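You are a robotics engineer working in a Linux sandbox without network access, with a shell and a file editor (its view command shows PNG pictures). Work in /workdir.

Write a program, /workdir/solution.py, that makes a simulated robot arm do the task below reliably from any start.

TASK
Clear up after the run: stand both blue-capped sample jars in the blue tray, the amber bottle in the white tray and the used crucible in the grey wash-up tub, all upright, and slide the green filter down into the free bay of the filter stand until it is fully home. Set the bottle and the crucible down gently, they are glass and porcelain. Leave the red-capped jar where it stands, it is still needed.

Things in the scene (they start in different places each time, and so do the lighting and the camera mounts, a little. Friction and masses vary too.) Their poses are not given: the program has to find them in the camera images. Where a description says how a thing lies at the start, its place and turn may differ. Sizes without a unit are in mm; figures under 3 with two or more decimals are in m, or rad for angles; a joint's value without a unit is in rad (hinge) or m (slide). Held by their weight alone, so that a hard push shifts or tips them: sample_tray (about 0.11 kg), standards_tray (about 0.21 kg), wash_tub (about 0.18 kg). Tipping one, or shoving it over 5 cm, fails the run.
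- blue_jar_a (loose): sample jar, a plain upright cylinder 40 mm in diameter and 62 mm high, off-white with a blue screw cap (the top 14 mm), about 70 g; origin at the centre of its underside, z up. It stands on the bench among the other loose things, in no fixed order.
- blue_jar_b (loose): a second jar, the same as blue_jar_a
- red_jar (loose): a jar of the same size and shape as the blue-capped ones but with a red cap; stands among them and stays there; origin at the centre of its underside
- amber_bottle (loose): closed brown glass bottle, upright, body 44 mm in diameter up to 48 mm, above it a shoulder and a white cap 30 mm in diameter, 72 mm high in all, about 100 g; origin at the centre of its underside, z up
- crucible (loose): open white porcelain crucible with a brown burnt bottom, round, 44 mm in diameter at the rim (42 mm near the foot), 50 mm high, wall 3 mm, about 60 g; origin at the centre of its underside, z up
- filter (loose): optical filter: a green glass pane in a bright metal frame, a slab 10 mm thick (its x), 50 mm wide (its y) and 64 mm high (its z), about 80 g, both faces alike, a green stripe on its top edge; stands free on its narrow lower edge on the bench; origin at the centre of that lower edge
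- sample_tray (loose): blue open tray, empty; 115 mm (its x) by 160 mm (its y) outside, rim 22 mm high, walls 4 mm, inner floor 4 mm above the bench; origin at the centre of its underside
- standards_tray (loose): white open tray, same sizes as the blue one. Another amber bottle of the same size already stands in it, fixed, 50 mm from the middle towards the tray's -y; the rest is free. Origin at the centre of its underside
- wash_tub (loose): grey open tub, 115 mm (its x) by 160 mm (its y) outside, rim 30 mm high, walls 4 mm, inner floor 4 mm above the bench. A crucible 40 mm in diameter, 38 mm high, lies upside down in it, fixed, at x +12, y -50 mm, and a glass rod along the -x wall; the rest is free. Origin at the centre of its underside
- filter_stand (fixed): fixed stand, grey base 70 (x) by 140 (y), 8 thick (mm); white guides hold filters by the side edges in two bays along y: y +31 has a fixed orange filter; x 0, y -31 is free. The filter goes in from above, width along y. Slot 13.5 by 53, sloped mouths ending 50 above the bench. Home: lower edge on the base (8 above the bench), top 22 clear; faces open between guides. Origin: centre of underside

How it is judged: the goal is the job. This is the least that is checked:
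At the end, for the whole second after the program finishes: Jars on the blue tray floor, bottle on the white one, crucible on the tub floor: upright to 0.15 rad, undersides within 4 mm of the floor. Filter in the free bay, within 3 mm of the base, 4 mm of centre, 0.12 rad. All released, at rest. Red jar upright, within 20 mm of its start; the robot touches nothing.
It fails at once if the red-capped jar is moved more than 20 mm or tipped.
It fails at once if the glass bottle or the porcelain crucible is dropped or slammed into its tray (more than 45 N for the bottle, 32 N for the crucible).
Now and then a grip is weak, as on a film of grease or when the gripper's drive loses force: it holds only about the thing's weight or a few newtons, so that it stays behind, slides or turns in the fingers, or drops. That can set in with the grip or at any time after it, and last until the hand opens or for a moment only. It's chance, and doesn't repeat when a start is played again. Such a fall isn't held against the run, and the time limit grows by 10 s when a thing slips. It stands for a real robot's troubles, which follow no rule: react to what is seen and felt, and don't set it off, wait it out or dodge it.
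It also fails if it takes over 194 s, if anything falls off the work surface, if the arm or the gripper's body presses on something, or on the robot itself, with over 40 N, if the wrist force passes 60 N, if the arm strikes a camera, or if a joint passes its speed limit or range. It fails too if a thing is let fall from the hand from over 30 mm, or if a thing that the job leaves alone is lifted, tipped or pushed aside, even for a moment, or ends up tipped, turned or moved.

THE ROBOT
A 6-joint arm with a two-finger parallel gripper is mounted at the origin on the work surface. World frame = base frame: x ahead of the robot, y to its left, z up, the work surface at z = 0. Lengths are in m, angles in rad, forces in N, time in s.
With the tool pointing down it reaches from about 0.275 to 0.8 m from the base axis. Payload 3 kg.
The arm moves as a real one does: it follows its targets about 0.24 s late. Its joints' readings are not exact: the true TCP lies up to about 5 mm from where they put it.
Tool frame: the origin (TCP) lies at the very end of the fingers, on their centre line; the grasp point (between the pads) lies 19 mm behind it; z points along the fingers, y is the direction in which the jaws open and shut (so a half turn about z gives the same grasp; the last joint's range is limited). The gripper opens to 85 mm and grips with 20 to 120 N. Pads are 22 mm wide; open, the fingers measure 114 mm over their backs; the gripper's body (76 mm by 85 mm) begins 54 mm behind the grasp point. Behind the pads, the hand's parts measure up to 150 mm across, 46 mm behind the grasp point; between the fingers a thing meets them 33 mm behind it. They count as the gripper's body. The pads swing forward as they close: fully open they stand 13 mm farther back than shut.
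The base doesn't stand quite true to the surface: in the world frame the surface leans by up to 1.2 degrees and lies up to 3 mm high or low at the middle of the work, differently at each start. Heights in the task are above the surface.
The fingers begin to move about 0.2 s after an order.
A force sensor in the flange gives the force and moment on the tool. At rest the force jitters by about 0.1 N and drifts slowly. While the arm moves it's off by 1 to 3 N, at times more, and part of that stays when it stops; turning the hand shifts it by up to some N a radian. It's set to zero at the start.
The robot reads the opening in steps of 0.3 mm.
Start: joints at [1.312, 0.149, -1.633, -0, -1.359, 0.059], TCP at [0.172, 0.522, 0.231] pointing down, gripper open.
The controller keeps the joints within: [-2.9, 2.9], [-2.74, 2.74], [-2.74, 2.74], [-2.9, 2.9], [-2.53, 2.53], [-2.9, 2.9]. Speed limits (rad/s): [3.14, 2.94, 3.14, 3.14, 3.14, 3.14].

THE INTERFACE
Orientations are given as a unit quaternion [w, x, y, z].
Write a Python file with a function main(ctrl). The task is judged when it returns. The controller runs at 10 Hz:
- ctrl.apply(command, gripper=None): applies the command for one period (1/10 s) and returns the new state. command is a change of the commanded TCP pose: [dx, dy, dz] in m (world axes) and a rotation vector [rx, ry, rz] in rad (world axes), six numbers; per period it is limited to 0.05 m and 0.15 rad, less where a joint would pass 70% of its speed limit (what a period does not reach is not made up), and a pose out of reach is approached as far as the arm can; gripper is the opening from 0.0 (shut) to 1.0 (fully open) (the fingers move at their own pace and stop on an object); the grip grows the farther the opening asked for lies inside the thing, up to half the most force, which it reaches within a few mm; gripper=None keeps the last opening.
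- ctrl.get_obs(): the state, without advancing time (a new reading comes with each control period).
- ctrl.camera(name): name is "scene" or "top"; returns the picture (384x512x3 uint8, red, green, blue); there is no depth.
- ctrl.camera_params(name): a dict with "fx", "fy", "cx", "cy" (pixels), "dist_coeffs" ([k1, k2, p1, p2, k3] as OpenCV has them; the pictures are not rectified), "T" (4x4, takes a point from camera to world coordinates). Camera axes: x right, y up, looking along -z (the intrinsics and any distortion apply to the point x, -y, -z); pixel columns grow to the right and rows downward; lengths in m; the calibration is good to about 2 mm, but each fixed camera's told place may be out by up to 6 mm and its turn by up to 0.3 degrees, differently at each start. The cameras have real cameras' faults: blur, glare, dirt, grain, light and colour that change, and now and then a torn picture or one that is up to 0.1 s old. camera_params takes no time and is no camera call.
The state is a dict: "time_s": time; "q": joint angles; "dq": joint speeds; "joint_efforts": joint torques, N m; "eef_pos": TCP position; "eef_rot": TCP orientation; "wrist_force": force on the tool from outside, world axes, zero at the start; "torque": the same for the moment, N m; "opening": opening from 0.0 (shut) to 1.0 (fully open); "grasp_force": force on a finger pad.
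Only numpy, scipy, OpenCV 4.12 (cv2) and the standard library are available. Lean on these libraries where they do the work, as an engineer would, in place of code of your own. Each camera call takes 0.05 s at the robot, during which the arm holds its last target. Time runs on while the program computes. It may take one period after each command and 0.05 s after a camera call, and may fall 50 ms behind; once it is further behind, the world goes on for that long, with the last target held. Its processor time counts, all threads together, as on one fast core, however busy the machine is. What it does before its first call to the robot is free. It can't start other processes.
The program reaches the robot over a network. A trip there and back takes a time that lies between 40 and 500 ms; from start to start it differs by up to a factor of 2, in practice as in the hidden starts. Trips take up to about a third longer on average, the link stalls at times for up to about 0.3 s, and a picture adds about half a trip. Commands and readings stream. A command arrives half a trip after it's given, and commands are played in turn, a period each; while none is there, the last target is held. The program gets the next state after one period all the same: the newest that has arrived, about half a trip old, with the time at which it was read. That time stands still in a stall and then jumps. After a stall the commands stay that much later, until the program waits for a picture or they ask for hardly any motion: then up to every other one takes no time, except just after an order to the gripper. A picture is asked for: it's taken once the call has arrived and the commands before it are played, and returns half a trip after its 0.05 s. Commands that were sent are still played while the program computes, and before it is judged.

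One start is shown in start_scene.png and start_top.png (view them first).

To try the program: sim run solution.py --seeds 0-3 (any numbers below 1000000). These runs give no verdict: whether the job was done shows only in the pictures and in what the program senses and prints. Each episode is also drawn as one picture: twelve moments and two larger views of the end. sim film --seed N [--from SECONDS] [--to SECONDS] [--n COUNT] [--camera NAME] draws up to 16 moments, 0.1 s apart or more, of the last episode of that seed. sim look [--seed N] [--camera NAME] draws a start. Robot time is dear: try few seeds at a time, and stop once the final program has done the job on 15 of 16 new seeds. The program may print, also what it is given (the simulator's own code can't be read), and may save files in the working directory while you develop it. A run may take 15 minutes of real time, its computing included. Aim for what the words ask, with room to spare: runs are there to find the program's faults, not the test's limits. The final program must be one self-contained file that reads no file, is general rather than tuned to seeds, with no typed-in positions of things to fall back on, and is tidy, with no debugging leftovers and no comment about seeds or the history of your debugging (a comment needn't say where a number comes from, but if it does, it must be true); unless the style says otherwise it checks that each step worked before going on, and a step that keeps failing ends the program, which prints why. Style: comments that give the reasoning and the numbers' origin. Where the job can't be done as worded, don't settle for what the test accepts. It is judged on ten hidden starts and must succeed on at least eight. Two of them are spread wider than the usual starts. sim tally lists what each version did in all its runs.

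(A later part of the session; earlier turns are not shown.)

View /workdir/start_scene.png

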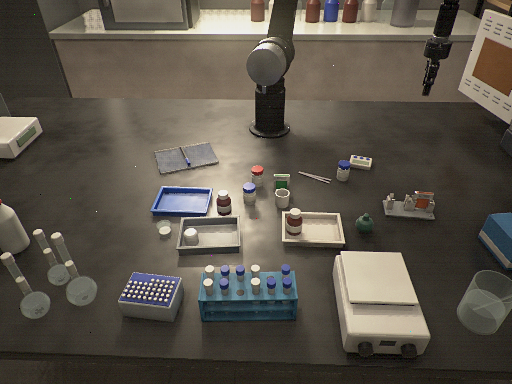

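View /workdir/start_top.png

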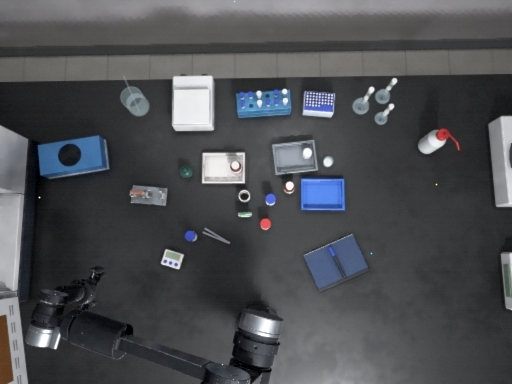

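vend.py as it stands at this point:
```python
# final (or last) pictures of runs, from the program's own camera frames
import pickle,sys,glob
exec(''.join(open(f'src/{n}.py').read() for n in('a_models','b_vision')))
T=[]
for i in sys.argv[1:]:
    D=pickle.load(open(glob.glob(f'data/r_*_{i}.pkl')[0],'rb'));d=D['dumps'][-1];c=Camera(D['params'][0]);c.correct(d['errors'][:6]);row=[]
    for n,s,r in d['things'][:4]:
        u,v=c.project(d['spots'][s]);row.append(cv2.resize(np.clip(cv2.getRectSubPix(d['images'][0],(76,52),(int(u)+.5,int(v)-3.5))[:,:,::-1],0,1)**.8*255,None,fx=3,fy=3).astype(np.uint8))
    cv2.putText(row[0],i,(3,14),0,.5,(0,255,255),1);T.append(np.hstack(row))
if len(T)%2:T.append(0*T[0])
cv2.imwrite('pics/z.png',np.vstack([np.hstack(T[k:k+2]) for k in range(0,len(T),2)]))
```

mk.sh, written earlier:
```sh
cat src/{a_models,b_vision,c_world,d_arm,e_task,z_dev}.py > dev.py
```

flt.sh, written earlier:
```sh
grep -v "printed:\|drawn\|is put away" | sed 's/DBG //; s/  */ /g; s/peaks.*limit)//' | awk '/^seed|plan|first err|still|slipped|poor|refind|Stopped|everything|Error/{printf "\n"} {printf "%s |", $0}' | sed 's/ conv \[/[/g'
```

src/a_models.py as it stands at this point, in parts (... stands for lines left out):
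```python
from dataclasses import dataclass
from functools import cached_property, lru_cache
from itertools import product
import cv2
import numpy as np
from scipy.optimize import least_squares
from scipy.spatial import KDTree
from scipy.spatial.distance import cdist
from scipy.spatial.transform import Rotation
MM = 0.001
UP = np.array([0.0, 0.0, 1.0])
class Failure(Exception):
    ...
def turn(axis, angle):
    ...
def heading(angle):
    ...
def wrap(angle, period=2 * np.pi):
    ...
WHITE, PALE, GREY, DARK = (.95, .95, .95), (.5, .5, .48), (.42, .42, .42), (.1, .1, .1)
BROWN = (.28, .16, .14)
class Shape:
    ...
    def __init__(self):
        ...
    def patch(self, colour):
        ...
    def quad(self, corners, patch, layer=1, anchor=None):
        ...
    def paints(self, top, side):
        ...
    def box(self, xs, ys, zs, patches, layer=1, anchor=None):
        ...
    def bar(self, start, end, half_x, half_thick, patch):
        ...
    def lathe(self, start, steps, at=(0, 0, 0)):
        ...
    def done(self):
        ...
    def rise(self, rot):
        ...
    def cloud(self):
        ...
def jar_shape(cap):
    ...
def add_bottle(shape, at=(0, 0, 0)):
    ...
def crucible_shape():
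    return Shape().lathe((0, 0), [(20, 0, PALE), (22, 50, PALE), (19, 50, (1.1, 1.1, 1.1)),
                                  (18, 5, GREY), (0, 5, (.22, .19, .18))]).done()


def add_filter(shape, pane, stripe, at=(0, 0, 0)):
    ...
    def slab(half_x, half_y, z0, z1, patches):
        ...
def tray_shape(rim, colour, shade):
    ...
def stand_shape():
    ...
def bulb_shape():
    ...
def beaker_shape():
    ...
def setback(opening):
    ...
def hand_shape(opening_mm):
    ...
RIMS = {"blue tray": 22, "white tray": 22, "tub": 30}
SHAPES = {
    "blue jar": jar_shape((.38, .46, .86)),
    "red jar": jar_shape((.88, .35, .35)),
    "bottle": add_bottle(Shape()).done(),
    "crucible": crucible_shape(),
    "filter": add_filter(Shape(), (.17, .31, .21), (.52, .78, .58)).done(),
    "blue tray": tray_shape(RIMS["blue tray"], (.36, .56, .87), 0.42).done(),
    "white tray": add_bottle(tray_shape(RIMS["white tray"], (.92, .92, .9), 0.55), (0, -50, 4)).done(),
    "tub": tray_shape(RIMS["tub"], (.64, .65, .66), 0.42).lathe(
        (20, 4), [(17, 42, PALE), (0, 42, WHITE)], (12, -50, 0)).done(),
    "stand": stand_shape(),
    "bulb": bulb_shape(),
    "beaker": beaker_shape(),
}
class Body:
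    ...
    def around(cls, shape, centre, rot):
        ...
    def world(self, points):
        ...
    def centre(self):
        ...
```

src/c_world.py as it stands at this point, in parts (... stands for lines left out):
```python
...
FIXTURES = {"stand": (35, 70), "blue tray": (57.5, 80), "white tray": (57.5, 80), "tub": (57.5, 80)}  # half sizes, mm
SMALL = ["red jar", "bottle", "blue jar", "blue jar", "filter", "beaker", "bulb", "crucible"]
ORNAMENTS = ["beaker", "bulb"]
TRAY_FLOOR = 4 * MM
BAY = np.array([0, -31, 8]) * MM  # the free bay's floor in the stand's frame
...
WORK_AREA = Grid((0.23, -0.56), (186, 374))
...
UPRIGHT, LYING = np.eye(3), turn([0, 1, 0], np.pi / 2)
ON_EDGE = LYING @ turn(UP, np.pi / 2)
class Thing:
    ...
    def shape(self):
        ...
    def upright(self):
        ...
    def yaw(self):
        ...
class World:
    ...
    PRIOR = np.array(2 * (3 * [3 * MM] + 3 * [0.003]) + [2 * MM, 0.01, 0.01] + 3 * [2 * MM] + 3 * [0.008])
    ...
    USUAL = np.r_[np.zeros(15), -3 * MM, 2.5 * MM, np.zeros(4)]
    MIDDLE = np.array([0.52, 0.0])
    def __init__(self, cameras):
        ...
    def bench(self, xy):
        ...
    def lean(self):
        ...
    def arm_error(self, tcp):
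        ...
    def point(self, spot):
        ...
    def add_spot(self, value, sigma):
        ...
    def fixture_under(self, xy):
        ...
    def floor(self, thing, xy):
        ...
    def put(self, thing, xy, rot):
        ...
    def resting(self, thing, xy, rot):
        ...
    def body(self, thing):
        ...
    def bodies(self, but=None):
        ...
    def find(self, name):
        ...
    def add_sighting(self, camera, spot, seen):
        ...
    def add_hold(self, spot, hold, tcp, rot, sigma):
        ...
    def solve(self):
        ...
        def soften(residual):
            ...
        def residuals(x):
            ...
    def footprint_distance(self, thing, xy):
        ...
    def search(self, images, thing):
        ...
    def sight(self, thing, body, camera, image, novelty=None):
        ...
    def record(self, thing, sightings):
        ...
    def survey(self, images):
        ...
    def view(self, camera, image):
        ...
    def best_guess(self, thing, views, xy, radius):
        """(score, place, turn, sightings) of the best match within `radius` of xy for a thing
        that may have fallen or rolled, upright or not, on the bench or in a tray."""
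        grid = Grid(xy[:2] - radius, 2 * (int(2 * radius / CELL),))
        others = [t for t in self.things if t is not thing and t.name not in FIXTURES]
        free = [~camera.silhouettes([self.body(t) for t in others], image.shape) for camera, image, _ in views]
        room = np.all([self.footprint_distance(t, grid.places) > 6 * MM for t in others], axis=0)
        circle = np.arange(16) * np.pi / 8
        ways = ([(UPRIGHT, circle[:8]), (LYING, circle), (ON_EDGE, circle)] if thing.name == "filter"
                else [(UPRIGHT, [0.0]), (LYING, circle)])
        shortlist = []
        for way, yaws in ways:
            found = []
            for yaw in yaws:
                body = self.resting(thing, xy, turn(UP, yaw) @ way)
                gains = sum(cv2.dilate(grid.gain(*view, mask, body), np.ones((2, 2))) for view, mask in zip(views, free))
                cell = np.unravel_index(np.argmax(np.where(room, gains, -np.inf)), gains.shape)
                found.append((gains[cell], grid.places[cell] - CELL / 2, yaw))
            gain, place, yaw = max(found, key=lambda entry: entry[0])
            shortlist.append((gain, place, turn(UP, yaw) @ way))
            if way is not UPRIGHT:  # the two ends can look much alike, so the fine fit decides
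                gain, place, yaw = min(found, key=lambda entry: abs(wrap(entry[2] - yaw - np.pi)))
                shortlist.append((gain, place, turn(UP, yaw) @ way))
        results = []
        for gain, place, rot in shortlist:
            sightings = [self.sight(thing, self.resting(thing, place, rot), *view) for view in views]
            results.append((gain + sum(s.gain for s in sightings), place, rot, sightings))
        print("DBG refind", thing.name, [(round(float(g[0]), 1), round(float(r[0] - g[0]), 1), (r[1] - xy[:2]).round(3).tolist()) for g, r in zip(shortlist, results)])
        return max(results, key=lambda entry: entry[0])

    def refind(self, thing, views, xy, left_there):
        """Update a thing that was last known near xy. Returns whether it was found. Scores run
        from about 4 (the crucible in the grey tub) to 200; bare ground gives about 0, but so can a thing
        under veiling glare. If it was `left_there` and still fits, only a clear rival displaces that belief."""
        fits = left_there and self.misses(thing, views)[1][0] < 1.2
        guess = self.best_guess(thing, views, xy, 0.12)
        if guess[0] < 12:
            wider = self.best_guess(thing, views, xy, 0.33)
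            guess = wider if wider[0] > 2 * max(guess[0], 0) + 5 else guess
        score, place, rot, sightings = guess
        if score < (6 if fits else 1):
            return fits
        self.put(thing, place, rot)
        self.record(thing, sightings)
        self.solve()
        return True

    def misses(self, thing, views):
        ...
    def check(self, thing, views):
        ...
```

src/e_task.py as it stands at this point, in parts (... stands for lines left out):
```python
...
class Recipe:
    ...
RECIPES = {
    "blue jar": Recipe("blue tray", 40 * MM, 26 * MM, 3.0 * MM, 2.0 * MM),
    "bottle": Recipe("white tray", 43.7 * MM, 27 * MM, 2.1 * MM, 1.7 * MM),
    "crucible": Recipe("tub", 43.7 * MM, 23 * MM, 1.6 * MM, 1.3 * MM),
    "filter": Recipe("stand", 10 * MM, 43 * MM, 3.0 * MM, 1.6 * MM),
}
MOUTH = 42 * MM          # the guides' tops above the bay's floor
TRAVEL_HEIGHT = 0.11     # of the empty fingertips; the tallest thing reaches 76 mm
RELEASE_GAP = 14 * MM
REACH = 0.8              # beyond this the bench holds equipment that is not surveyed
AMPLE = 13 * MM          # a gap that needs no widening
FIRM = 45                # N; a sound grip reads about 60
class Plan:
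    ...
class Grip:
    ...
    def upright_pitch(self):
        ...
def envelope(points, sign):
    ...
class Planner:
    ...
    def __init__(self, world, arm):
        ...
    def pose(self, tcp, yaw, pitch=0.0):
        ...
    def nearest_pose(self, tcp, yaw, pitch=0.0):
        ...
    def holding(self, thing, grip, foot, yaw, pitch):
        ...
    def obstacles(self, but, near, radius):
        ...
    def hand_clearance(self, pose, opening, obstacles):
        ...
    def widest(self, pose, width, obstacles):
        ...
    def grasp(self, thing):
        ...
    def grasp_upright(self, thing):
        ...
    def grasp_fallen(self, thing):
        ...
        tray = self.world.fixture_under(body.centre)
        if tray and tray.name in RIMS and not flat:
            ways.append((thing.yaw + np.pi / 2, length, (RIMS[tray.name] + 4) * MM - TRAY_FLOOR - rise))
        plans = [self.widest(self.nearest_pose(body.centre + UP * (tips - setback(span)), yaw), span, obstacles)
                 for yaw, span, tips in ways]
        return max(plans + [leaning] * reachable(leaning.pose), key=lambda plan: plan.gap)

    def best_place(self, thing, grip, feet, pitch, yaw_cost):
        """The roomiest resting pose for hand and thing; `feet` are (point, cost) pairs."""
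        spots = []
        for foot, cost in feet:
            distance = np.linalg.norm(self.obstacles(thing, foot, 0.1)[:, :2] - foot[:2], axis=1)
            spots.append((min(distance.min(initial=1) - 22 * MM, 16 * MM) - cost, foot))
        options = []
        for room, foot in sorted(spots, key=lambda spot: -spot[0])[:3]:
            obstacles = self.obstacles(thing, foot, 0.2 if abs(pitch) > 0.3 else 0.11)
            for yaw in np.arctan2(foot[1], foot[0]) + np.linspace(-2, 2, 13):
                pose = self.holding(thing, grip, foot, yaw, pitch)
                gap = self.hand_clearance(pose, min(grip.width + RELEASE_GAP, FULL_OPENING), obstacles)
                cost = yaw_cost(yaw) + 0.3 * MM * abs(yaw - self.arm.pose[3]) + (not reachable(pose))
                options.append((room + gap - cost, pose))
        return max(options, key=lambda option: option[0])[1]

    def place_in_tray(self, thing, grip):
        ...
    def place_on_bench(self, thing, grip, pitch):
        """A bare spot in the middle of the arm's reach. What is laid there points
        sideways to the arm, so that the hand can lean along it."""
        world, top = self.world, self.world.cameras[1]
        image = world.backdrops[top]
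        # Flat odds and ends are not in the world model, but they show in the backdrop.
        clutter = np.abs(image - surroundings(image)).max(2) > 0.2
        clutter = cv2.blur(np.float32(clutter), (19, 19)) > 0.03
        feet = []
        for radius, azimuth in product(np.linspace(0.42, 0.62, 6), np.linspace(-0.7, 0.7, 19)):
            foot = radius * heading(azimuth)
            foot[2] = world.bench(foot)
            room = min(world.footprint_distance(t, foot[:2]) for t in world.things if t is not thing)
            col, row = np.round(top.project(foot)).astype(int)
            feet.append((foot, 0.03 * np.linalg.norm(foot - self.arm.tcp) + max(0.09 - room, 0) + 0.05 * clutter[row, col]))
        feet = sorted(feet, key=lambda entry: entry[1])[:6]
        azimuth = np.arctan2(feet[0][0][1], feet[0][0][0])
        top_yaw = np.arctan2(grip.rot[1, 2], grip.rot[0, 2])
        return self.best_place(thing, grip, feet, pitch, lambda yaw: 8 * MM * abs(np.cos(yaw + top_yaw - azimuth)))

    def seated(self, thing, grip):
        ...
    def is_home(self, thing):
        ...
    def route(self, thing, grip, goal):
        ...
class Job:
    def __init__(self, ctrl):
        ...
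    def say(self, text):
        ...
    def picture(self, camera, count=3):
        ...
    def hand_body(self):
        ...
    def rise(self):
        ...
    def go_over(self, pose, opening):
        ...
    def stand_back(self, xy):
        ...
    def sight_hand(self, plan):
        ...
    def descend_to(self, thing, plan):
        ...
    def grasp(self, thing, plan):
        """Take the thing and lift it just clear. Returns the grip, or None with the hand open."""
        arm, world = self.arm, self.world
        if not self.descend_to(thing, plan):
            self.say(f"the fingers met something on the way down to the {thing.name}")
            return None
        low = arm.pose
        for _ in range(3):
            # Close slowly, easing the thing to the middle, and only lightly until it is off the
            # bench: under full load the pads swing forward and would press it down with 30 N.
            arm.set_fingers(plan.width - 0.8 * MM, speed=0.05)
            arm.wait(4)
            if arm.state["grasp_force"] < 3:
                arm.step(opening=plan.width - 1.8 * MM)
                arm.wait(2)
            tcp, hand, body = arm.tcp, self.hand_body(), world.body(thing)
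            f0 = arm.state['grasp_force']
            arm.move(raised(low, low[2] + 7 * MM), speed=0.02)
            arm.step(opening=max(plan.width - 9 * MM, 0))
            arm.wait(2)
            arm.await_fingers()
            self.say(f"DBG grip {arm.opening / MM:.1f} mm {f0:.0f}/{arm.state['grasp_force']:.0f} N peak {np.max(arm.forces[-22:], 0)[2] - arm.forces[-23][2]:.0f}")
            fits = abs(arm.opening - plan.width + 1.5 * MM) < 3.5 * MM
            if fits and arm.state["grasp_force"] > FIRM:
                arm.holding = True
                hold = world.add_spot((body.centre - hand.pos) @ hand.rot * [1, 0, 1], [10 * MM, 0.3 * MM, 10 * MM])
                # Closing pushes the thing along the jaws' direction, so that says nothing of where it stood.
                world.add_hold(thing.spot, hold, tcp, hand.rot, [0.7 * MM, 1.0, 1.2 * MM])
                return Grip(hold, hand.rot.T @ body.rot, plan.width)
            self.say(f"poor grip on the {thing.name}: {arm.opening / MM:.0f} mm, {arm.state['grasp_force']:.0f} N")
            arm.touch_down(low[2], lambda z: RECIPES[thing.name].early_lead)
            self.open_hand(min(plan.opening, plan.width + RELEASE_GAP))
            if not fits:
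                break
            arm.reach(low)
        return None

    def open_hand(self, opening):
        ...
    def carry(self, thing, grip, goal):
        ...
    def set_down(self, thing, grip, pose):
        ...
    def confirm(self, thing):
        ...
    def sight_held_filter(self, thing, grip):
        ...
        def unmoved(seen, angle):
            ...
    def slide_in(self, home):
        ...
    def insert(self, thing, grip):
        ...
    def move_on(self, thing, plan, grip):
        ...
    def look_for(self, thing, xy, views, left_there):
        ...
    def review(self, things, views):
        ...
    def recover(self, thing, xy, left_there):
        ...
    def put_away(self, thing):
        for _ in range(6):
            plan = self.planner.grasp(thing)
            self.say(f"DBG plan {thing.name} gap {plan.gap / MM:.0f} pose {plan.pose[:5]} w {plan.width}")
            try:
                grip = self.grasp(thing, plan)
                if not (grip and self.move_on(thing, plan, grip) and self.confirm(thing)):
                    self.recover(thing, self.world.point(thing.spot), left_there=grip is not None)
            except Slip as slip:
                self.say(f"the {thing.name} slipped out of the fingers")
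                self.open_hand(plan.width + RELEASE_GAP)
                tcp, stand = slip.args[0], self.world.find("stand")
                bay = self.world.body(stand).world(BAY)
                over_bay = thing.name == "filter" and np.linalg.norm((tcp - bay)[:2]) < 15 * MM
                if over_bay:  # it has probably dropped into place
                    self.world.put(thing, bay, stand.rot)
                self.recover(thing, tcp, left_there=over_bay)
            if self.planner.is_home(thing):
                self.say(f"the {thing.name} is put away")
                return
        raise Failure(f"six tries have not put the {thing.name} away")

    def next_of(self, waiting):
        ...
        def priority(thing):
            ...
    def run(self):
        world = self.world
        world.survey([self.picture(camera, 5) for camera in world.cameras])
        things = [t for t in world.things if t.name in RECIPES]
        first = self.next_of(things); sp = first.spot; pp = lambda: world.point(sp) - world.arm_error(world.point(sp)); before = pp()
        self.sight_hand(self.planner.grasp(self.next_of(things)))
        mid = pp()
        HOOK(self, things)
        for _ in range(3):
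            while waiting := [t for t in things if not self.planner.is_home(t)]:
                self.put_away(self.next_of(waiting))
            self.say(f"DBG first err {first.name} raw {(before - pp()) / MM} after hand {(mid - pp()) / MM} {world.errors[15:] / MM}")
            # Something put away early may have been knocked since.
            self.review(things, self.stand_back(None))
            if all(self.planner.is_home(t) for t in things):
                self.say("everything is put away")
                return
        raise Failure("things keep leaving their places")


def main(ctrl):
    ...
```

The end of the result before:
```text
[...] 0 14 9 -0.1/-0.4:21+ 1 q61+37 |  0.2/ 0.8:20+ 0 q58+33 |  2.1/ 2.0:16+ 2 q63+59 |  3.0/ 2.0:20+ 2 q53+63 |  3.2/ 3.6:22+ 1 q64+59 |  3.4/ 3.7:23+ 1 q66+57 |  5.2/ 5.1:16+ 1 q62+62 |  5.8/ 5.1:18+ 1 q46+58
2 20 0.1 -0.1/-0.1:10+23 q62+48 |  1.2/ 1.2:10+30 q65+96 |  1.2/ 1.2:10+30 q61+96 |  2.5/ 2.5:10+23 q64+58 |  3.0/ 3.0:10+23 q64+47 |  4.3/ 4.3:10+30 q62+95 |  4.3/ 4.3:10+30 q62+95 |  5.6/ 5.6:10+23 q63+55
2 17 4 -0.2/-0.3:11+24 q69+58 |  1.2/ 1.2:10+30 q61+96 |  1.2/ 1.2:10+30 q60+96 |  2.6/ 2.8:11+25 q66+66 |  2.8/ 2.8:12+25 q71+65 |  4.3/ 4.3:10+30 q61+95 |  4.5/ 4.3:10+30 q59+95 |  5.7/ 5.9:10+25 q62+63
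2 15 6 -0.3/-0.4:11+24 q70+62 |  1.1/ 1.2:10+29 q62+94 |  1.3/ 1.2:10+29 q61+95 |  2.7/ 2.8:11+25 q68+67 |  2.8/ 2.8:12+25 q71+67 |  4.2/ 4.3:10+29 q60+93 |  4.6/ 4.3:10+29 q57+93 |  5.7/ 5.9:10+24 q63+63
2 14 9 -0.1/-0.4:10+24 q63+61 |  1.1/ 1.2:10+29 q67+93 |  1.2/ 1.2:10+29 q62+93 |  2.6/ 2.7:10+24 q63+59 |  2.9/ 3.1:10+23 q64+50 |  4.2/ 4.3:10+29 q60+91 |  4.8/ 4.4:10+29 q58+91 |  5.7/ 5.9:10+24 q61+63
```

```bash
cd /workdir; python3 - <<'E'
s=open('src/a_models.py').read()
s=s.replace("[(20, 0, PALE), (22, 50, PALE)","[(17, 0, PALE), (21, 4, PALE), (22, 50, PALE)")
open('src/a_models.py','w').write(s)
s=open('src/c_world.py').read()
a=s.index("        shortlist = []");b=s.index("    def refind(")
s=s[:a]+'''        results = []
        for way, yaws in ways:
            found = []
            for yaw in yaws:
                body = self.resting(thing, xy, turn(UP, yaw) @ way)
                gains = sum(cv2.dilate(grid.gain(*view, mask, body), np.ones((2, 2))) for view, mask in zip(views, free))
                cell = np.unravel_index(np.argmax(np.where(room, gains, -np.inf)), gains.shape)
                found.append((gains[cell], grid.places[cell] - CELL / 2, turn(UP, yaw) @ way))
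            # The fine fit decides between the two ends, and for the nearly square crucible between all headings.
            best = np.argmax([entry[0] for entry in found])
            rivals = [0] if way is UPRIGHT else range(0, 16, 2 if thing.name == "crucible" else 8)
            fits = []
            for gain, place, rot in (found[(best + k) % len(found)] for k in rivals):
                sightings = [self.sight(thing, self.resting(thing, place, rot), *view) for view in views]
                fits.append((gain + sum(s.gain for s in sightings), place, rot, sightings))
            results.append(max(fits, key=lambda fit: fit[0] * np.prod([max(s.quality, 0.01) for s in fit[3]])))
        print("DBG refind", thing.name, [(round(float(r[0]), 1), (r[1] - xy[:2]).round(3).tolist()) for r in results])
        return max(results, key=lambda result: result[0])

'''+s[b:]
open('src/c_world.py','w').write(s)
s=open('src/e_task.py').read()
s=s.replace("What is laid there points\n        sideways to the arm, so that the hand can lean along it.","What is laid there points 60 degrees\n        off straight out: the hand can lean along it either way, and the scene camera sees one end.")
s=s.replace("lambda yaw: 8 * MM * abs(np.cos(yaw + top_yaw - azimuth)))","\n                               lambda yaw: 10 * MM * abs(np.cos(yaw + top_yaw - azimuth) - 0.5))").replace("feet, pitch, \n","feet, pitch,\n")
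s=s.replace('''                if not (grip and self.move_on(thing, plan, grip) and self.confirm(thing)):
                    self.recover(thing, self.world.point(thing.spot), left_there=grip is not None)
''','''                sound = grip is not None and self.move_on(thing, plan, grip)
                # What has been laid down may roll, and now shows better which end is which.
                if not (sound and thing.upright and self.confirm(thing)):
                    self.recover(thing, self.world.point(thing.spot), left_there=grip is not None and thing.upright)
''')
s=s.replace('''        first = self.next_of(things); sp = first.spot; pp = lambda: world.point(sp) - world.arm_error(world.point(sp)); before = pp()
''','').replace("        mid = pp()\n","").replace("            f0 = arm.state['grasp_force']\n","").replace("{f0:.0f}/","")
s='\n'.join(l for l in s.split('\n') if 'DBG first' not in l)
open('src/e_task.py','w').write(s)
E
cat > src/0_head.py <<'E'
"""Clear the bench: jars, bottle and crucible into their trays, the filter into its stand.

1. Both cameras survey the bench. Each thing is found by correlating a drawing
   of it with the pictures, and its pose refined by fitting that drawing.
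2. One least-squares estimate joins those sightings with what the hand touches,
   so every thing put away improves the calibration for the next.
3. Things are lowered by feel, at a pace that bounds the contact force.
4. Each grip and each placement is checked. A thing that has slipped is looked
   for again and, if it has fallen over, stood up.

Lengths are in metres, except inside the shape definitions, which are in mm.
"""
E
cat > final.sh <<'E'
cat src/{0_head,a_models,b_vision,c_world,d_arm,e_task}.py | grep -v 'DBG\|DUMP(\|HOOK(' > solution.py
E
bash final.sh; bash mk.sh; awk 'length>120{print FILENAME":"NR": "length}' solution.py | wc -l; python3 -m pyflakes solution.py 2>&1 | head; cat -n solution.py | sed -n 1,60p >/dev/null; sed -n '255,830p' solution.py
```

```bash
cd /workdir; (cat dev.py src/z_tip.py; echo "TIP=[('crucible','bench')];YAW=1.8") > tip.py; sim run tip.py --seeds 21 > data/o3.txt;  bash flt.sh < data/o3.txt; python3 vend.py $(grep -h "^ *id " data/o3.txt | sed 's/.*_//')
```

View /workdir/pics/z.png

```text
11
    def around(cls, shape, centre, rot):
        return cls(shape, centre - rot[:, 2] * shape.height / 2, rot)

    def world(self, points):
        return points @ self.rot.T + self.pos

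    @property
    def centre(self):
        return self.world(UP * self.shape.height / 2)


# ------------------------------------------------------------------ vision

FULL = 0.92  # pictures are scaled so that white comes out at this


class Camera:
    def __init__(self, params):
        self.matrix = np.array([[params["fx"], 0, params["cx"]], [0, params["fy"], params["cy"]], [0, 0, 1]])
        self.distortion = np.asarray(params["dist_coeffs"], float)
        told = np.asarray(params["T"], float)
        self.told_rot, self.told_eye = told[:3, :3] * [1, -1, -1], told[:3, 3]
        self.overhead = self.told_rot[2, 2] < -0.9
        self.exposure, self.bench_levels = 1.0, [0.33, 0.8]  # plain bench and glare
        self.correct(np.zeros(6))

    def correct(self, error):
        self.eye = self.told_eye + error[:3]
        self.rot = cv2.Rodrigues(error[3:])[0] @ self.told_rot

    def project(self, points):
        """World points to pixels of the undistorted picture."""
        local = (points - self.eye) @ self.rot @ self.matrix.T
        return local[..., :2] / local[..., 2:]

    def develop(self, frames):
        """One clean picture from several. The median drops torn frames; stuck
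        pixels are replaced; the neutral grey bench sets the white balance."""
        stack = np.sort(np.array(frames), axis=0)
        trim = (len(frames) + 1) // 4
        image = stack[trim:len(frames) - trim].mean(0, dtype=np.float32) / 255
        ring = np.ones((3, 3), np.uint8)
        ring[1, 1] = 0
        image = np.clip(image, cv2.erode(image, ring) - 0.1, cv2.dilate(image, ring) + 0.1)
        if self.distortion.any():
            image = cv2.undistort(image, self.matrix, self.distortion)
        middle = image[100:290:2, 100:410:2].reshape(-1, 3)
        bench = np.maximum(np.median(middle, 0), 0.01)
        # Clipping at the most weakened channel's ceiling keeps blown-out white from taking on a tint.
        image = np.minimum(image * bench.min() / bench, bench.min() / bench.max())
        white = max(np.percentile(image[100:290:2, 100:410:2].mean(2), 99.5), 0.05)
        if self.overhead:
            # A bench brighter than its usual third of white means overexposure, which bleaches every colour.
            level = float(FULL * bench.min() / white)
            self.exposure, self.bench_levels = max(1.0, level / 0.33), [level]
        return (image * (FULL / white)).astype(np.float32)

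    def colours(self, body):
        """The body's colours as this camera is likely to show them now. Its sides come out
        nearly twice as bright from overhead, and when it lies with them to the lamps."""
        lit = body.shape.sides & (self.overhead or body.rot[2, 2] < 0.5)
        return body.shape.colours * self.exposure * np.where(lit, 1.8, 1.0)[:, None]

    def silhouettes(self, bodies, shape):
        """A mask of the pixels on or right beside these bodies."""
        mask = np.zeros(shape[:2], np.uint8)
        for body in bodies:
            cv2.fillConvexPoly(mask, cv2.convexHull(np.round(self.project(body.world(body.shape.points))).astype(np.int32)), 1)
        return cv2.dilate(mask, np.ones((3, 3), np.uint8)) > 0


def paint(bodies, eye, project, size, fine):
    """Patch numbers (0: background, then body after body) on a canvas `fine`
    times finer than the `size` pixels that `project` maps to."""
    canvas = np.zeros((size[1] * fine, size[0] * fine), np.uint8)
    first = np.cumsum([1] + [len(b.shape.colours) for b in bodies])
    # Things stand in the trays, so those go first; the rest from far to near.
    order = sorted(range(len(bodies)), key=lambda i: (bodies[i].shape.layers.min() > 0,
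                                                      -np.linalg.norm(bodies[i].centre - eye)))
    for i in order:
        shape, local_eye = bodies[i].shape, (eye - bodies[i].pos) @ bodies[i].rot
        seen = np.flatnonzero(np.einsum("ij,ij->i", shape.normals, local_eye - shape.quads[:, 0]) > 0)
        seen = seen[np.lexsort((-np.linalg.norm(shape.anchors[seen] - local_eye, axis=1), shape.layers[seen]))]
        corners = np.round(((project(bodies[i].world(shape.quads[seen])) + 0.5) * fine - 0.5) * 16).astype(np.int32)
        for polygon, patch in zip(corners, (shape.patches[seen] + first[i]).tolist()):
            cv2.fillConvexPoly(canvas, polygon, patch, cv2.LINE_8, 4)
    return canvas


def coverage(canvas, fine, count):
    """Each patch's share of each pixel, with the lens's blur: (rows, columns, count)."""
    rows, cols = canvas.shape[0] // fine, canvas.shape[1] // fine
    pixel = (np.arange(rows * fine) // fine)[:, None] * cols + np.arange(cols * fine) // fine
    share = np.bincount((pixel * count + canvas).ravel(), minlength=rows * cols * count)
    return cv2.GaussianBlur(share.reshape(rows, cols, count).astype(np.float32) / fine ** 2, (5, 5), 0.6)


# Brightness and two colour differences; colour counts more, as glare and shadow leave its sign alone.
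OPPONENT = np.array([[1 / 3, 1 / 3, 1 / 3], [1.4, -1.4, 0], [-0.7, -0.7, 1.4]], np.float32)
CELL = 3 * MM


class Grid:
    """Candidate places on a level grid. Pictures are rectified to the height of a body's
    middle, where its look changes slowly enough for one template to serve a whole tile."""
    PAD = 48  # cells; more than half the largest thing

    def __init__(self, corner, cells):
        self.corner, self.cells = np.asarray(corner), cells
        self.places = self.corner + CELL * np.dstack(np.meshgrid(np.arange(cells[0]), np.arange(cells[1])))

    def rectify(self, camera, image, level):
        x, y = self.corner - self.PAD * CELL
        plane = np.array([[CELL, 0, x], [0, CELL, y], [0, 0, level]]) - np.outer(camera.eye, UP)
        flat = cv2.warpPerspective(image, camera.matrix @ camera.rot.T @ plane, tuple(np.add(self.cells, 2 * self.PAD)),
                                   flags=cv2.INTER_LINEAR | cv2.WARP_INVERSE_MAP, borderMode=cv2.BORDER_REPLICATE)
        return cv2.GaussianBlur(flat, (5, 5), 0.7)

    def templates(self, camera, body, tile):
        """Per tile: its slice of the grid, the body drawn there (RGB and
        coverage), and a function that correlates a rectified picture with a kernel."""
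        level, pad = body.centre[2], self.PAD
        palette = np.float32(np.vstack([np.zeros(4), np.insert(camera.colours(body), 3, 1, axis=1)]))
        for i0, j0 in product(range(0, self.cells[0], tile), range(0, self.cells[1], tile)):
            i1, j1 = min(i0 + tile, self.cells[0]), min(j0 + tile, self.cells[1])
            spot = np.r_[self.corner + CELL * np.array([i0 + i1, j0 + j1]) / 2, level]
            moved = Body(body.shape, body.pos + spot - body.centre, body.rot)

            def to_cells(points):
                rays = points - camera.eye
                return (camera.eye + rays * (level - camera.eye[2]) / rays[..., 2:] - spot)[..., :2] / CELL

            half = np.minimum(np.ceil(np.abs(to_cells(moved.world(body.shape.points))).max(0)).astype(int) + 3, pad)
            size = tuple(2 * half + 1)
            canvas = paint([moved], camera.eye, lambda points: to_cells(points) + half, size, 3)
            drawn = cv2.GaussianBlur(cv2.resize(palette[canvas], size, interpolation=cv2.INTER_AREA), (5, 5), 1.0)
            window = np.s_[j0 + pad - half[1]:j1 + pad + half[1], i0 + pad - half[0]:i1 + pad + half[0]]
            yield np.s_[j0:j1, i0:i1], drawn, lambda flat, kernel: cv2.matchTemplate(flat[window], kernel, cv2.TM_CCORR)

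    def likeness(self, camera, image, body, tile):
        """Normalised correlation of the picture with the body standing on bare bench at each place."""
        flat = cv2.transform(self.rectify(camera, image, body.centre[2]), OPPONENT)
        planes, energy = cv2.split(flat), np.square(flat).sum(2)
        scores = np.zeros(self.cells[::-1], np.float32)
        for part, drawn, slide in self.templates(camera, body, tile):
            mask = cv2.dilate(np.float32(drawn[..., 3] > 0.5), cv2.getStructuringElement(cv2.MORPH_ELLIPSE, (7, 7)))
            area = mask.sum()
            # Brightness is taken relative to its mean, colour relative to the bench just around the outline.
            ring = mask * (drawn[..., 3] < 0.15)
            around = [slide(plane, ring / ring.sum()) for plane in planes[1:]]
            spread = slide(energy, mask) - slide(planes[0], mask) ** 2 / area
            spread += sum(a * (a * area - 2 * slide(plane, mask)) for a, plane in zip(around, planes[1:]))
            for bench in camera.bench_levels:
                template = np.minimum(drawn[..., :3] + bench * (1 - drawn[..., 3:]), FULL) @ OPPONENT.T
                template[..., 0] -= (template[..., 0] * mask).sum() / area
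                template *= mask[..., None]
                norm = np.square(template).sum()
                overlap = slide(flat, template) - sum(a * template[..., k].sum() for a, k in zip(around, (1, 2)))
                # The added share of `norm` marks down matches of the right pattern but far too little contrast.
                score = overlap / np.sqrt(norm * (np.maximum(spread, 0) + 0.15 * norm) + 1e-9)
                scores[part] = np.maximum(scores[part], score)
        return scores

    def gain(self, camera, image, novelty, free, body):
        """How much of the picture's novelty the body would account for at each place: the novelty
        under it, less a share of the misfit of its colours. Only `free` pixels count."""
        level = body.centre[2]
        flat = cv2.transform(self.rectify(camera, image, level), OPPONENT)
        novelty, free = (self.rectify(camera, np.float32(plane), level) for plane in (novelty, free))
        share = 0.35  # light and glare make the usual colours only a rough guide
        unexplained, coloured = free * (novelty - share * np.square(flat).sum(2)), flat * free[..., None]
        gains = np.zeros(self.cells[::-1], np.float32)
        for part, drawn, slide in self.templates(camera, body, 50):
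            cover = drawn[..., 3].copy()
            colour = np.minimum(drawn[..., :3] / np.maximum(cover, 0.01)[..., None], FULL) @ OPPONENT.T
            gains[part] = slide(unexplained, cover) + share * (2 * slide(coloured, colour * cover[..., None])
                                                               - slide(free, np.square(colour).sum(2) * cover))
        return gains


def surroundings(image):
    """The picture with everything up to a jar's size wiped out."""
    return np.float32(cv2.medianBlur(np.uint8(np.clip(image, 0, 1) * 255), 41)) / 255


def novelty_map(image, backdrop):
    """Squared colour distance of each pixel from the backdrop or from its own
    surroundings, whichever is nearer. Broad changes of light cancel in both."""
    detail = image - surroundings(image)
    distances = [np.square(cv2.GaussianBlur(difference, (3, 3), 0.5) @ OPPONENT.T).sum(2)
                 for difference in (detail, detail - backdrop + surroundings(backdrop))]
    return np.minimum(np.min(distances, axis=0), 0.25)


@dataclass
class Sighting:
    """Where one camera shows a body's centre, and how it is turned."""
    pixel: np.ndarray
    sigma: float = 1e3
    angle: float = 0.0
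    angle_sigma: float = 1e3
    quality: float = 0.0     # share of the local contrast that the fit explains
    novelty: float = 0.0     # summed over its pixels
    gain: float = 0.0        # the part of that which the fit accounts for
    area: float = 0.0        # pixels of it in view


def refine(camera, image, body, others=(), axis=None, steps=6, novelty=None, backdrop=None):
    """Slide the drawn body over the picture (and turn it about `axis`) until
    it fits. Every patch's colour is solved for, so lighting hardly matters;
    known neighbours are drawn too, a `backdrop` picture accounts for unknown
    ones, and shadows and glints are down-weighted."""
    fine = 5
    outline = camera.project(body.world(body.shape.points))
    low = np.maximum(np.floor(outline.min(0)).astype(int) - 6, 0)
    high = np.minimum(np.ceil(outline.max(0)).astype(int) + 7, image.shape[1::-1])
    size = tuple(high - low)
    if min(size) < 8:
        return Sighting(camera.project(body.centre))
    near = []
    for other in others:
        box = camera.project(other.world(other.shape.points))
        if (box.max(0) > low).all() and (box.min(0) < high).all():
            near.append(other)
    colours = np.vstack([[GREY]] + [np.minimum(camera.colours(b), FULL) for b in [body] + near])
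    own = np.s_[1:1 + len(body.shape.colours)]
    window = np.s_[low[1]:high[1], low[0]:high[0]]
    seen = cv2.GaussianBlur(image[window], (3, 3), 0.4).reshape(-1, 3) @ OPPONENT.T
    # The background is a plain colour plus some share of each of these layers.
    layers = np.dstack(np.meshgrid(np.linspace(-1, 1, size[0]), np.linspace(-1, 1, size[1])))
    if backdrop is not None:
        behind = cv2.GaussianBlur(backdrop[window], (3, 3), 0.4) @ OPPONENT.T
        layers = np.dstack([layers, 3 * (behind - behind.mean((0, 1)))])
    depth = (body.centre - camera.eye) @ camera.rot[:, 2]
    per_pixel = camera.rot[:, :2] * depth / camera.matrix[0, 0]

    def draw(state):
        rot = body.rot if axis is None else turn(axis, state[2]) @ body.rot
        pos = body.centre + per_pixel @ state[:2] - rot[:, 2] * body.shape.height / 2
        canvas = paint([Body(body.shape, pos, rot)] + near, camera.eye, lambda p: camera.project(p) - low, size, fine)
        share = coverage(canvas, fine, len(colours))
        return np.dstack([share, share[..., :1] * layers]).reshape(len(seen), -1)

    state = np.zeros(2 if axis is None else 3)
    nudges = np.diag([0.4, 0.4, 0.05][:len(state)])
    nominal = np.vstack([colours @ OPPONENT.T, np.zeros((layers.shape[2], 3))])
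    trust = np.ones(len(seen))
    for _ in range(steps):
        basis = draw(state)
        inside = basis[:, own].sum(1)
        region = cv2.dilate((inside > 0.3).astype(np.uint8).reshape(size[::-1]), np.ones((5, 5), np.uint8)).ravel()
        if region.sum() < 20:
            return Sighting(camera.project(body.centre))
        for _ in range(2):
            weighted = basis * (trust * region)[:, None]
            # A weak pull towards the usual colours settles patches that are barely in view.
            inverse = np.linalg.inv(weighted.T @ basis + 0.2 * np.eye(basis.shape[1]))
            fitted = inverse @ (weighted.T @ seen + 0.2 * nominal)
            residual = seen - basis @ fitted
            error = np.linalg.norm(residual, axis=1)
            scale = 2.0 * np.median(error[region > 0]) + 0.02
            trust = 1 / (1 + (error / scale) ** 2)
        slopes = np.array([(draw(state + n) - draw(state - n)) @ fitted / (2 * n.sum()) for n in nudges])
        slopes -= basis @ (inverse @ (weighted.T @ slopes))
        weight = (trust * region)[:, None]
< truncated lines 267-300 >
...ss Thing:
    name: str
    spot: int = -1                 # its centre, as an index into World.spots
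    rot: np.ndarray = None         # relative to the bench

    @property
    def shape(self):
        return SHAPES[self.name]

    @property
    def upright(self):
        return self.rot[2, 2] > 0.5

    @property
    def yaw(self):
        """Of its x axis when upright, otherwise the way its top points."""
        x, y = self.rot[:2, 0 if self.upright else 2]
        return np.arctan2(y, x)


class World:
    """Everything seen and felt goes into one least-squares estimate of the two
    cameras' errors, the bench's lean, the arm's error and where things are.
    Each source alone is out by up to a centimetre; the slot allows under 2 mm."""

    # Spreads, about half of each limit the task states. Per camera: place, turn. Bench: height, two slopes.
    # Arm: outward, sideways and upward error, then the change of each per metre of reach.
    PRIOR = np.array(2 * (3 * [3 * MM] + 3 * [0.003]) + [2 * MM, 0.01, 0.01] + 3 * [2 * MM] + 3 * [0.008])
    # Trial runs of this arm kept showing its TCP about 3 mm inward and 2.5 mm to the left of its reading.
    USUAL = np.r_[np.zeros(15), -3 * MM, 2.5 * MM, np.zeros(4)]
    MIDDLE = np.array([0.52, 0.0])

    def __init__(self, cameras):
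        self.cameras = cameras
        self.errors = self.USUAL.copy()
        self.spots = np.zeros((0, 3))      # x, y, height above the bench; for a hold: x, y, z in the tool frame
        self.spot_priors = np.zeros((0, 2, 3))
        self.sightings, self.holds, self.things = [], [], []
        self.backdrops = {}                # per camera: the first picture without the loose things

    def bench(self, xy):
        return self.errors[12] + (np.asarray(xy)[..., :2] - self.MIDDLE) @ self.errors[13:15]

    @property
    def lean(self):
        return turn([self.errors[14], -self.errors[13], 0], 1.0)

    def arm_error(self, tcp):
        """True TCP minus reported TCP. Joint offsets make it turn with the arm."""
        reach = np.linalg.norm(tcp[..., :2], axis=-1, keepdims=True)
        outward = tcp * [1, 1, 0] / reach
        error = self.errors[15:18] + (reach - self.MIDDLE[0]) * self.errors[18:21]
        return error[..., :1] * outward + error[..., 1:2] * np.cross(UP, outward) + error[..., 2:] * UP

    def point(self, spot):
        return self.spots[spot] + np.multiply.outer(self.bench(self.spots[spot]), UP)

    def add_spot(self, value, sigma):
        self.spots = np.vstack([self.spots, value])
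        self.spot_priors = np.concatenate([self.spot_priors, [[value, sigma]]])
        return len(self.spots) - 1

    def fixture_under(self, xy):
        return next((t for t in self.things if t.name in FIXTURES and self.footprint_distance(t, xy[:2]) == 0), None)

    def floor(self, thing, xy):
        """Height above the bench of what the thing would rest on at xy."""
        fixture = None if thing.name in FIXTURES else self.fixture_under(xy)
        return 0.0 if fixture is None else BAY[2] if fixture.name == "stand" else TRAY_FLOOR

    def put(self, thing, xy, rot):
        """Record that the thing now rests at about xy."""
        thing.rot = rot
        thing.spot = self.add_spot([*xy[:2], self.floor(thing, xy) + thing.shape.rise(rot)], [30 * MM, 30 * MM, 0.3 * MM])

    def resting(self, thing, xy, rot):
        """The body the thing would be if it rested at xy."""
        height = self.bench(xy) + self.floor(thing, xy) + thing.shape.rise(rot)
        return Body.around(thing.shape, np.r_[xy[:2], height], self.lean @ rot)

    def body(self, thing):
        return Body.around(thing.shape, self.point(thing.spot), self.lean @ thing.rot)

    def bodies(self, but=None):
        return [self.body(t) for t in self.things if t is not but]

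    def find(self, name):
        return next(t for t in self.things if t.name == name)

    def add_sighting(self, camera, spot, seen):
        self.sightings.append((self.cameras.index(camera), spot, *seen.pixel, seen.sigma))

    def add_hold(self, spot, hold, tcp, rot, sigma):
        """The thing's centre was at `spot` while it sat at `hold` in the hand."""
        self.holds.append((spot, hold, tcp, rot, sigma))

    def solve(self):
        sightings = np.array(self.sightings)
        which, spots = sightings[:, 0], sightings[:, 1].astype(int)
        holds = [np.array(column) for column in zip(*self.holds)]

        def soften(residual):
            """Beyond about two spreads a measurement loses its pull."""
            return 2 * np.sign(residual) * np.sqrt(np.log1p((residual / 2) ** 2))

        def residuals(x):
            self.errors, self.spots = x[:len(self.PRIOR)] * self.PRIOR, x[len(self.PRIOR):].reshape(-1, 3) * MM
            parts = [(self.errors - self.USUAL) / self.PRIOR, (self.spots - self.spot_priors[:, 0]) / self.spot_priors[:, 1]]
            for i, camera in enumerate(self.cameras):
                camera.correct(self.errors[6 * i:6 * i + 6])
                rows = sightings[which == i]
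                parts.append(soften((camera.project(self.point(spots[which == i])) - rows[:, 2:4]) / rows[:, 4:]))
            if holds:
                spot, hold, tcp, rot, sigma = holds
                in_hand = np.einsum("ni,nij->nj", self.point(spot) - tcp - self.arm_error(tcp), rot)
                parts.append(soften((in_hand - self.spots[hold]) / sigma))
            return np.concatenate([p.ravel() for p in parts])

        start = np.r_[self.errors / self.PRIOR, self.spots.ravel() / MM]
        residuals(least_squares(residuals, start, x_scale="jac", max_nfev=15, ftol=1e-3).x)

    def footprint_distance(self, thing, xy):
        """Distance from xy to the ground a thing covers (0 inside)."""
        offset = xy - self.spots[thing.spot, :2]
        if thing.name in FIXTURES:
            local = np.abs(offset @ thing.rot[:2, :2]) - np.array(FIXTURES[thing.name]) * MM
            return np.linalg.norm(np.maximum(local, 0), axis=-1)
        return np.maximum(np.linalg.norm(offset, axis=-1) - (5 if thing.name == "filter" else 21) * MM, 0)

    def search(self, images, thing):
        """The best unclaimed place and turn for an upright thing on both cameras'
        joint evidence: (score, turn, the place according to each camera)."""
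        big = thing.name in FIXTURES
        # Trays and stand lie about square to the bench; the filter may face any way.
        yaws = np.arange(-3, 4) * 0.13 if big else np.arange(10) * np.pi / 10 if thing.name == "filter" else [0.0]
        slack = 3 if big else 1  # cells by which the cameras may disagree; the big things bring them into line
        places = WORK_AREA.places
        free = (np.abs(np.linalg.norm(places, axis=2) - 0.55) < 0.25) | (thing.name in ORNAMENTS)  # within reach
        for other in self.things:
            free &= self.footprint_distance(other, places) > (30 if big else 16) * MM
        views = list(zip(self.cameras, images))
        maps = [[WORK_AREA.likeness(camera, image, Body(thing.shape, UP * self.bench(self.MIDDLE), turn(UP, yaw)),
                                    (94 if big else 62) * (1 + camera.overhead)) for camera, image in views]
                for yaw in yaws]
        # An overexposed camera has less to say.
        joint = np.array([np.average([cv2.dilate(m, np.ones((2 * slack + 1,) * 2)) for m in pair], axis=0,
                                     weights=[1 / camera.exposure for camera in self.cameras]) for pair in maps])
        peaks = []
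        for _ in range(2):
            row, col = np.unravel_index(np.argmax(cv2.GaussianBlur(joint.max(0), (5, 5), 1) * free), free.shape)
            k = joint[:, row, col].argmax()
            window = np.s_[max(row - slack - 1, 0):row + slack + 2, max(col - slack - 1, 0):col + slack + 2]
            peaks.append((joint[k, row, col], turn(UP, yaws[k]),
                          [places[window].reshape(-1, 2)[m[window].argmax()] for m in maps[k]]))
            free &= np.linalg.norm(places - places[row, col], axis=2) > 0.1
        if not big or peaks[0][0] > peaks[1][0] + 0.12:
            return peaks[0]
        # Under glare a notebook can rival a tray; only the real one fits edge for edge.
        return max(peaks, key=lambda peak: peak[0] + np.mean(
            [self.sight(thing, self.resting(thing, xy, peak[1]), *view).quality for xy, view in zip(peak[2], views)]))

    def sight(self, thing, body, camera, image, novelty=None):
        turns = thing.name in FIXTURES or thing.name == "filter" or body.rot[2, 2] < 0.5
        return refine(camera, image, body, self.bodies(but=thing), UP if turns else None,
                      novelty=novelty, backdrop=self.backdrops.get(camera))

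    def record(self, thing, sightings):
        """Take in one sighting of the thing per camera."""
        for camera, seen in zip(self.cameras, sightings):
            if thing.name in FIXTURES and thing.name != "stand":
                seen.sigma *= 2  # wide things are only roughly a single point
            self.add_sighting(camera, thing.spot, seen)
        angle = np.average([s.angle for s in sightings], weights=[s.angle_sigma ** -2 for s in sightings])
        thing.rot = turn(UP, angle) @ thing.rot

    def survey(self, images):
        """Find everything, the most distinct things first. They bring the two
        cameras into line and rule out ground for those that follow."""
        views = list(zip(self.cameras, images))
        for name in [*FIXTURES, *SMALL]:
            thing = Thing(name)
            score, rot, places = self.search(images, thing)
            if score < 0.3:
                if name in ORNAMENTS:
                    continue
                raise Failure(f"cannot find the {name} in the pictures")
            self.put(thing, np.mean(places, 0), rot)
            self.things.append(thing)
            if name not in ORNAMENTS:  # those need only be kept clear of
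                self.record(thing, [self.sight(thing, self.resting(thing, xy, rot), *view) for xy, view in zip(places, views)])
            if name in ("tub", "bottle", SMALL[-1]):
                self.solve()
        # Now that all neighbours are known, measure everything afresh.
        self.sightings = []
        for thing in self.things:
            if thing.name not in ORNAMENTS:
                self.record(thing, [self.sight(thing, self.body(thing), *view) for view in views])
        self.solve()
        loose = [self.body(t) for t in self.things if t.name in SMALL and t.name not in ORNAMENTS]
        for camera, image in views:
            self.backdrops[camera] = np.where(camera.silhouettes(loose, image.shape)[..., None], surroundings(image), image)

    def view(self, camera, image):
        return camera, image, novelty_map(image, self.backdrops[camera])

    def best_guess(self, thing, views, xy, radius):
        """(score, place, turn, sightings) of the best match within `radius` of xy for a thing
        that may have fallen or rolled, upright or not, on the bench or in a tray."""
        grid = Grid(xy[:2] - radius, 2 * (int(2 * radius / CELL),))
        others = [t for t in self.things if t is not thing and t.name not in FIXTURES]
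        free = [~camera.silhouettes([self.body(t) for t in others], image.shape) for camera, image, _ in views]
        room = np.all([self.footprint_distance(t, grid.places) > 6 * MM for t in others], axis=0)
        circle = np.arange(16) * np.pi / 8
        ways = ([(UPRIGHT, circle[:8]), (LYING, circle), (ON_EDGE, circle)] if thing.name == "filter"
                else [(UPRIGHT, [0.0]), (LYING, circle)])
        results = []
        for way, yaws in ways:
            found = []
            for yaw in yaws:
                body = self.resting(thing, xy, turn(UP, yaw) @ way)
                gains = sum(cv2.dilate(grid.gain(*view, mask, body), np.ones((2, 2))) for view, mask in zip(views, free))
                cell = np.unravel_index(np.argmax(np.where(room, gains, -np.inf)), gains.shape)
                found.append((gains[cell], grid.places[cell] - CELL / 2, turn(UP, yaw) @ way))
            # The fine fit decides between the two ends, and for the nearly square crucible between all headings.
            best = np.argmax([entry[0] for entry in found])
            rivals = [0] if way is UPRIGHT else range(0, 16, 2 if thing.name == "crucible" else 8)
            fits = []
            for gain, place, rot in (found[(best + k) % len(found)] for k in rivals):
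                sightings = [self.sight(thing, self.resting(thing, place, rot), *view) for view in views]
                fits.append((gain + sum(s.gain for s in sightings), place, rot, sightings))
            results.append(max(fits, key=lambda fit: fit[0] * np.prod([max(s.quality, 0.01) for s in fit[3]])))
        return max(results, key=lambda result: result[0])

    def refind(self, thing, views, xy, left_there):
        """Update a thing that was last known near xy. Returns whether it was found. Scores run
        from about 4 (the crucible in the grey tub) to 200; bare ground gives about 0, but so can a thing
        under veiling glare. If it was `left_there` and still fits, only a clear rival displaces that belief."""
        fits = left_there and self.misses(thing, views)[1][0] < 1.2
        guess = self.best_guess(thing, views, xy, 0.12)
        if guess[0] < 12:
            wider = self.best_guess(thing, views, xy, 0.33)
            guess = wider if wider[0] > 2 * max(guess[0], 0) + 5 else guess
        score, place, rot, sightings = guess
        if score < (6 if fits else 1):
            return fits
        self.put(thing, place, rot)
        self.record(thing, sightings)
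        self.solve()
        return True

    def misses(self, thing, views):
        """Sightings of the thing, and their distances in pixels from where it is believed to be."""
        body = self.body(thing)
        sightings = [self.sight(thing, body, *view) for view in views]
        return sightings, [np.linalg.norm(s.pixel - view[0].project(body.centre)) for s, view in zip(sightings, views)]

    def check(self, thing, views):
        """The sightings if the views show the thing about where it is believed to be, otherwise None."""
        sightings, misses = self.misses(thing, views)
        # Per pixel, a thing that is there mostly brings a novelty of 0.01 or more, an empty spot under 0.005.
        present = sum(s.novelty for s in sightings) > 0.006 * sum(s.area for s in sightings)
        # A pixel is about 3 mm. The filter's height in its bay shows in the scene camera.
        close = max(misses) < 2.7 and (thing.name != "filter" or misses[0] < 1.3)
        return sightings if present and close else None


# --------------------------------------------------------------------- arm

PERIOD = 0.1
FULL_OPENING = 85 * MM
TOOL_TO_HAND = np.diag([1.0, -1.0, -1.0])


class Slip(Exception):
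    """The thing has left the fingers; the argument is where the TCP was."""


def hand_rot(pose):
```

```text

seed 21: ran (178.12 s, 10.73 s of it while the program computed) | : {'wrist_N': 22.53, 'joint_speed': 0.4} | id 216035_56475 | 10.7 s hand [ 0.39 -0.03] q 0.56 | 18.1 s grip 42.1 mm 61 N peak 14 |
 refind crucible [(46.9, [0.005, 0.034]), (59.3, [0.005, 0.032])] | 29.0 s the crucible is lying at [ 0.45 -0.12] | 29.0 s yaw 3.08 |
 29.0 s plan crucible gap 13 pose [ 0.45 -0.12 0.01 -0.06 -0. ] w 0.0437 | 43.5 s grip 48.5 mm 62 N peak 22 |
 43.5 s poor grip on the crucible: 48 mm, 62 N |
 refind crucible [(56.2, [0.002, 0.002]), (68.5, [0.002, -0.001])] | 51.1 s the crucible is lying at [ 0.45 -0.12] | 51.1 s yaw 3.08 | check blue jar [0.2 0.1] [0.054, 0.2] |
 51.1 s plan crucible gap 13 pose [ 0.45 -0.12 0.01 -0.06 -0. ] w 0.0437 | 65.5 s grip 48.5 mm 62 N peak 19 |
 65.5 s poor grip on the crucible: 48 mm, 62 N |
 refind crucible [(48.9, [0.002, 0.001]), (59.6, [0.002, 0.001])] | 73.2 s the crucible is lying at [ 0.45 -0.12] | 73.2 s yaw 3.05 | check blue jar [0.2 0.2] [0.054, 0.193] |
 73.2 s plan crucible gap 13 pose [ 0.45 -0.12 0.01 -0.09 -0. ] w 0.0437 | 87.6 s grip 48.5 mm 62 N peak 19 |
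 87.6 s poor grip on the crucible: 48 mm, 62 N |
 refind crucible [(49.2, [-0.002, 0.005]), (60.0, [-0.002, 0.002])] | 95.4 s the crucible is lying at [ 0.45 -0.11] | 95.4 s yaw 3.07 | check blue jar [0.2 0.2] [0.054, 0.195] |
 95.4 s plan crucible gap 13 pose [ 0.45 -0.12 0.01 -0.07 -0. ] w 0.0437 | 109.8 s grip 48.5 mm 62 N peak 18 |
 109.8 s poor grip on the crucible: 48 mm, 62 N |
 refind crucible [(48.2, [0.002, 0.001]), (58.9, [-0.002, -0.002])] | 117.2 s the crucible is lying at [ 0.45 -0.12] | 117.2 s yaw 3.07 | check blue jar [0.2 0.2] [0.054, 0.193] |
 117.2 s plan crucible gap 13 pose [ 0.45 -0.12 0.01 -0.07 -0. ] w 0.0437 | 131.7 s grip 44.7 mm 61 N peak 17 | 140.6 s touch True 5.2 mm grip 44.7 62 | 141.1 s peak 17 |
 refind crucible [(46.4, [-0.008, 0.002]), (68.0, [-0.014, -0.004])] | 144.9 s the crucible is lying at [ 0.4 -0.1] | 144.9 s yaw -2.95 | check blue jar [0.2 0.2] [0.054, 0.185] |
 144.9 s plan crucible gap 13 pose [ 0.4 -0.1 0.01 0.19 -0. ] w 0.0437 | 159.3 s grip 41.6 mm 61 N peak 8 | 170.7 s touch True 0.9 mm grip 41.6 61 | 171.3 s peak 12 |
 refind crucible [(48.7, [0.002, 0.005]), (62.3, [-0.002, 0.002])] | 175.1 s the crucible is lying at [ 0.4 -0.13] | 175.1 s yaw -2.38 |
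 Stopped: six tries have not put the crucible away |1 run |
```

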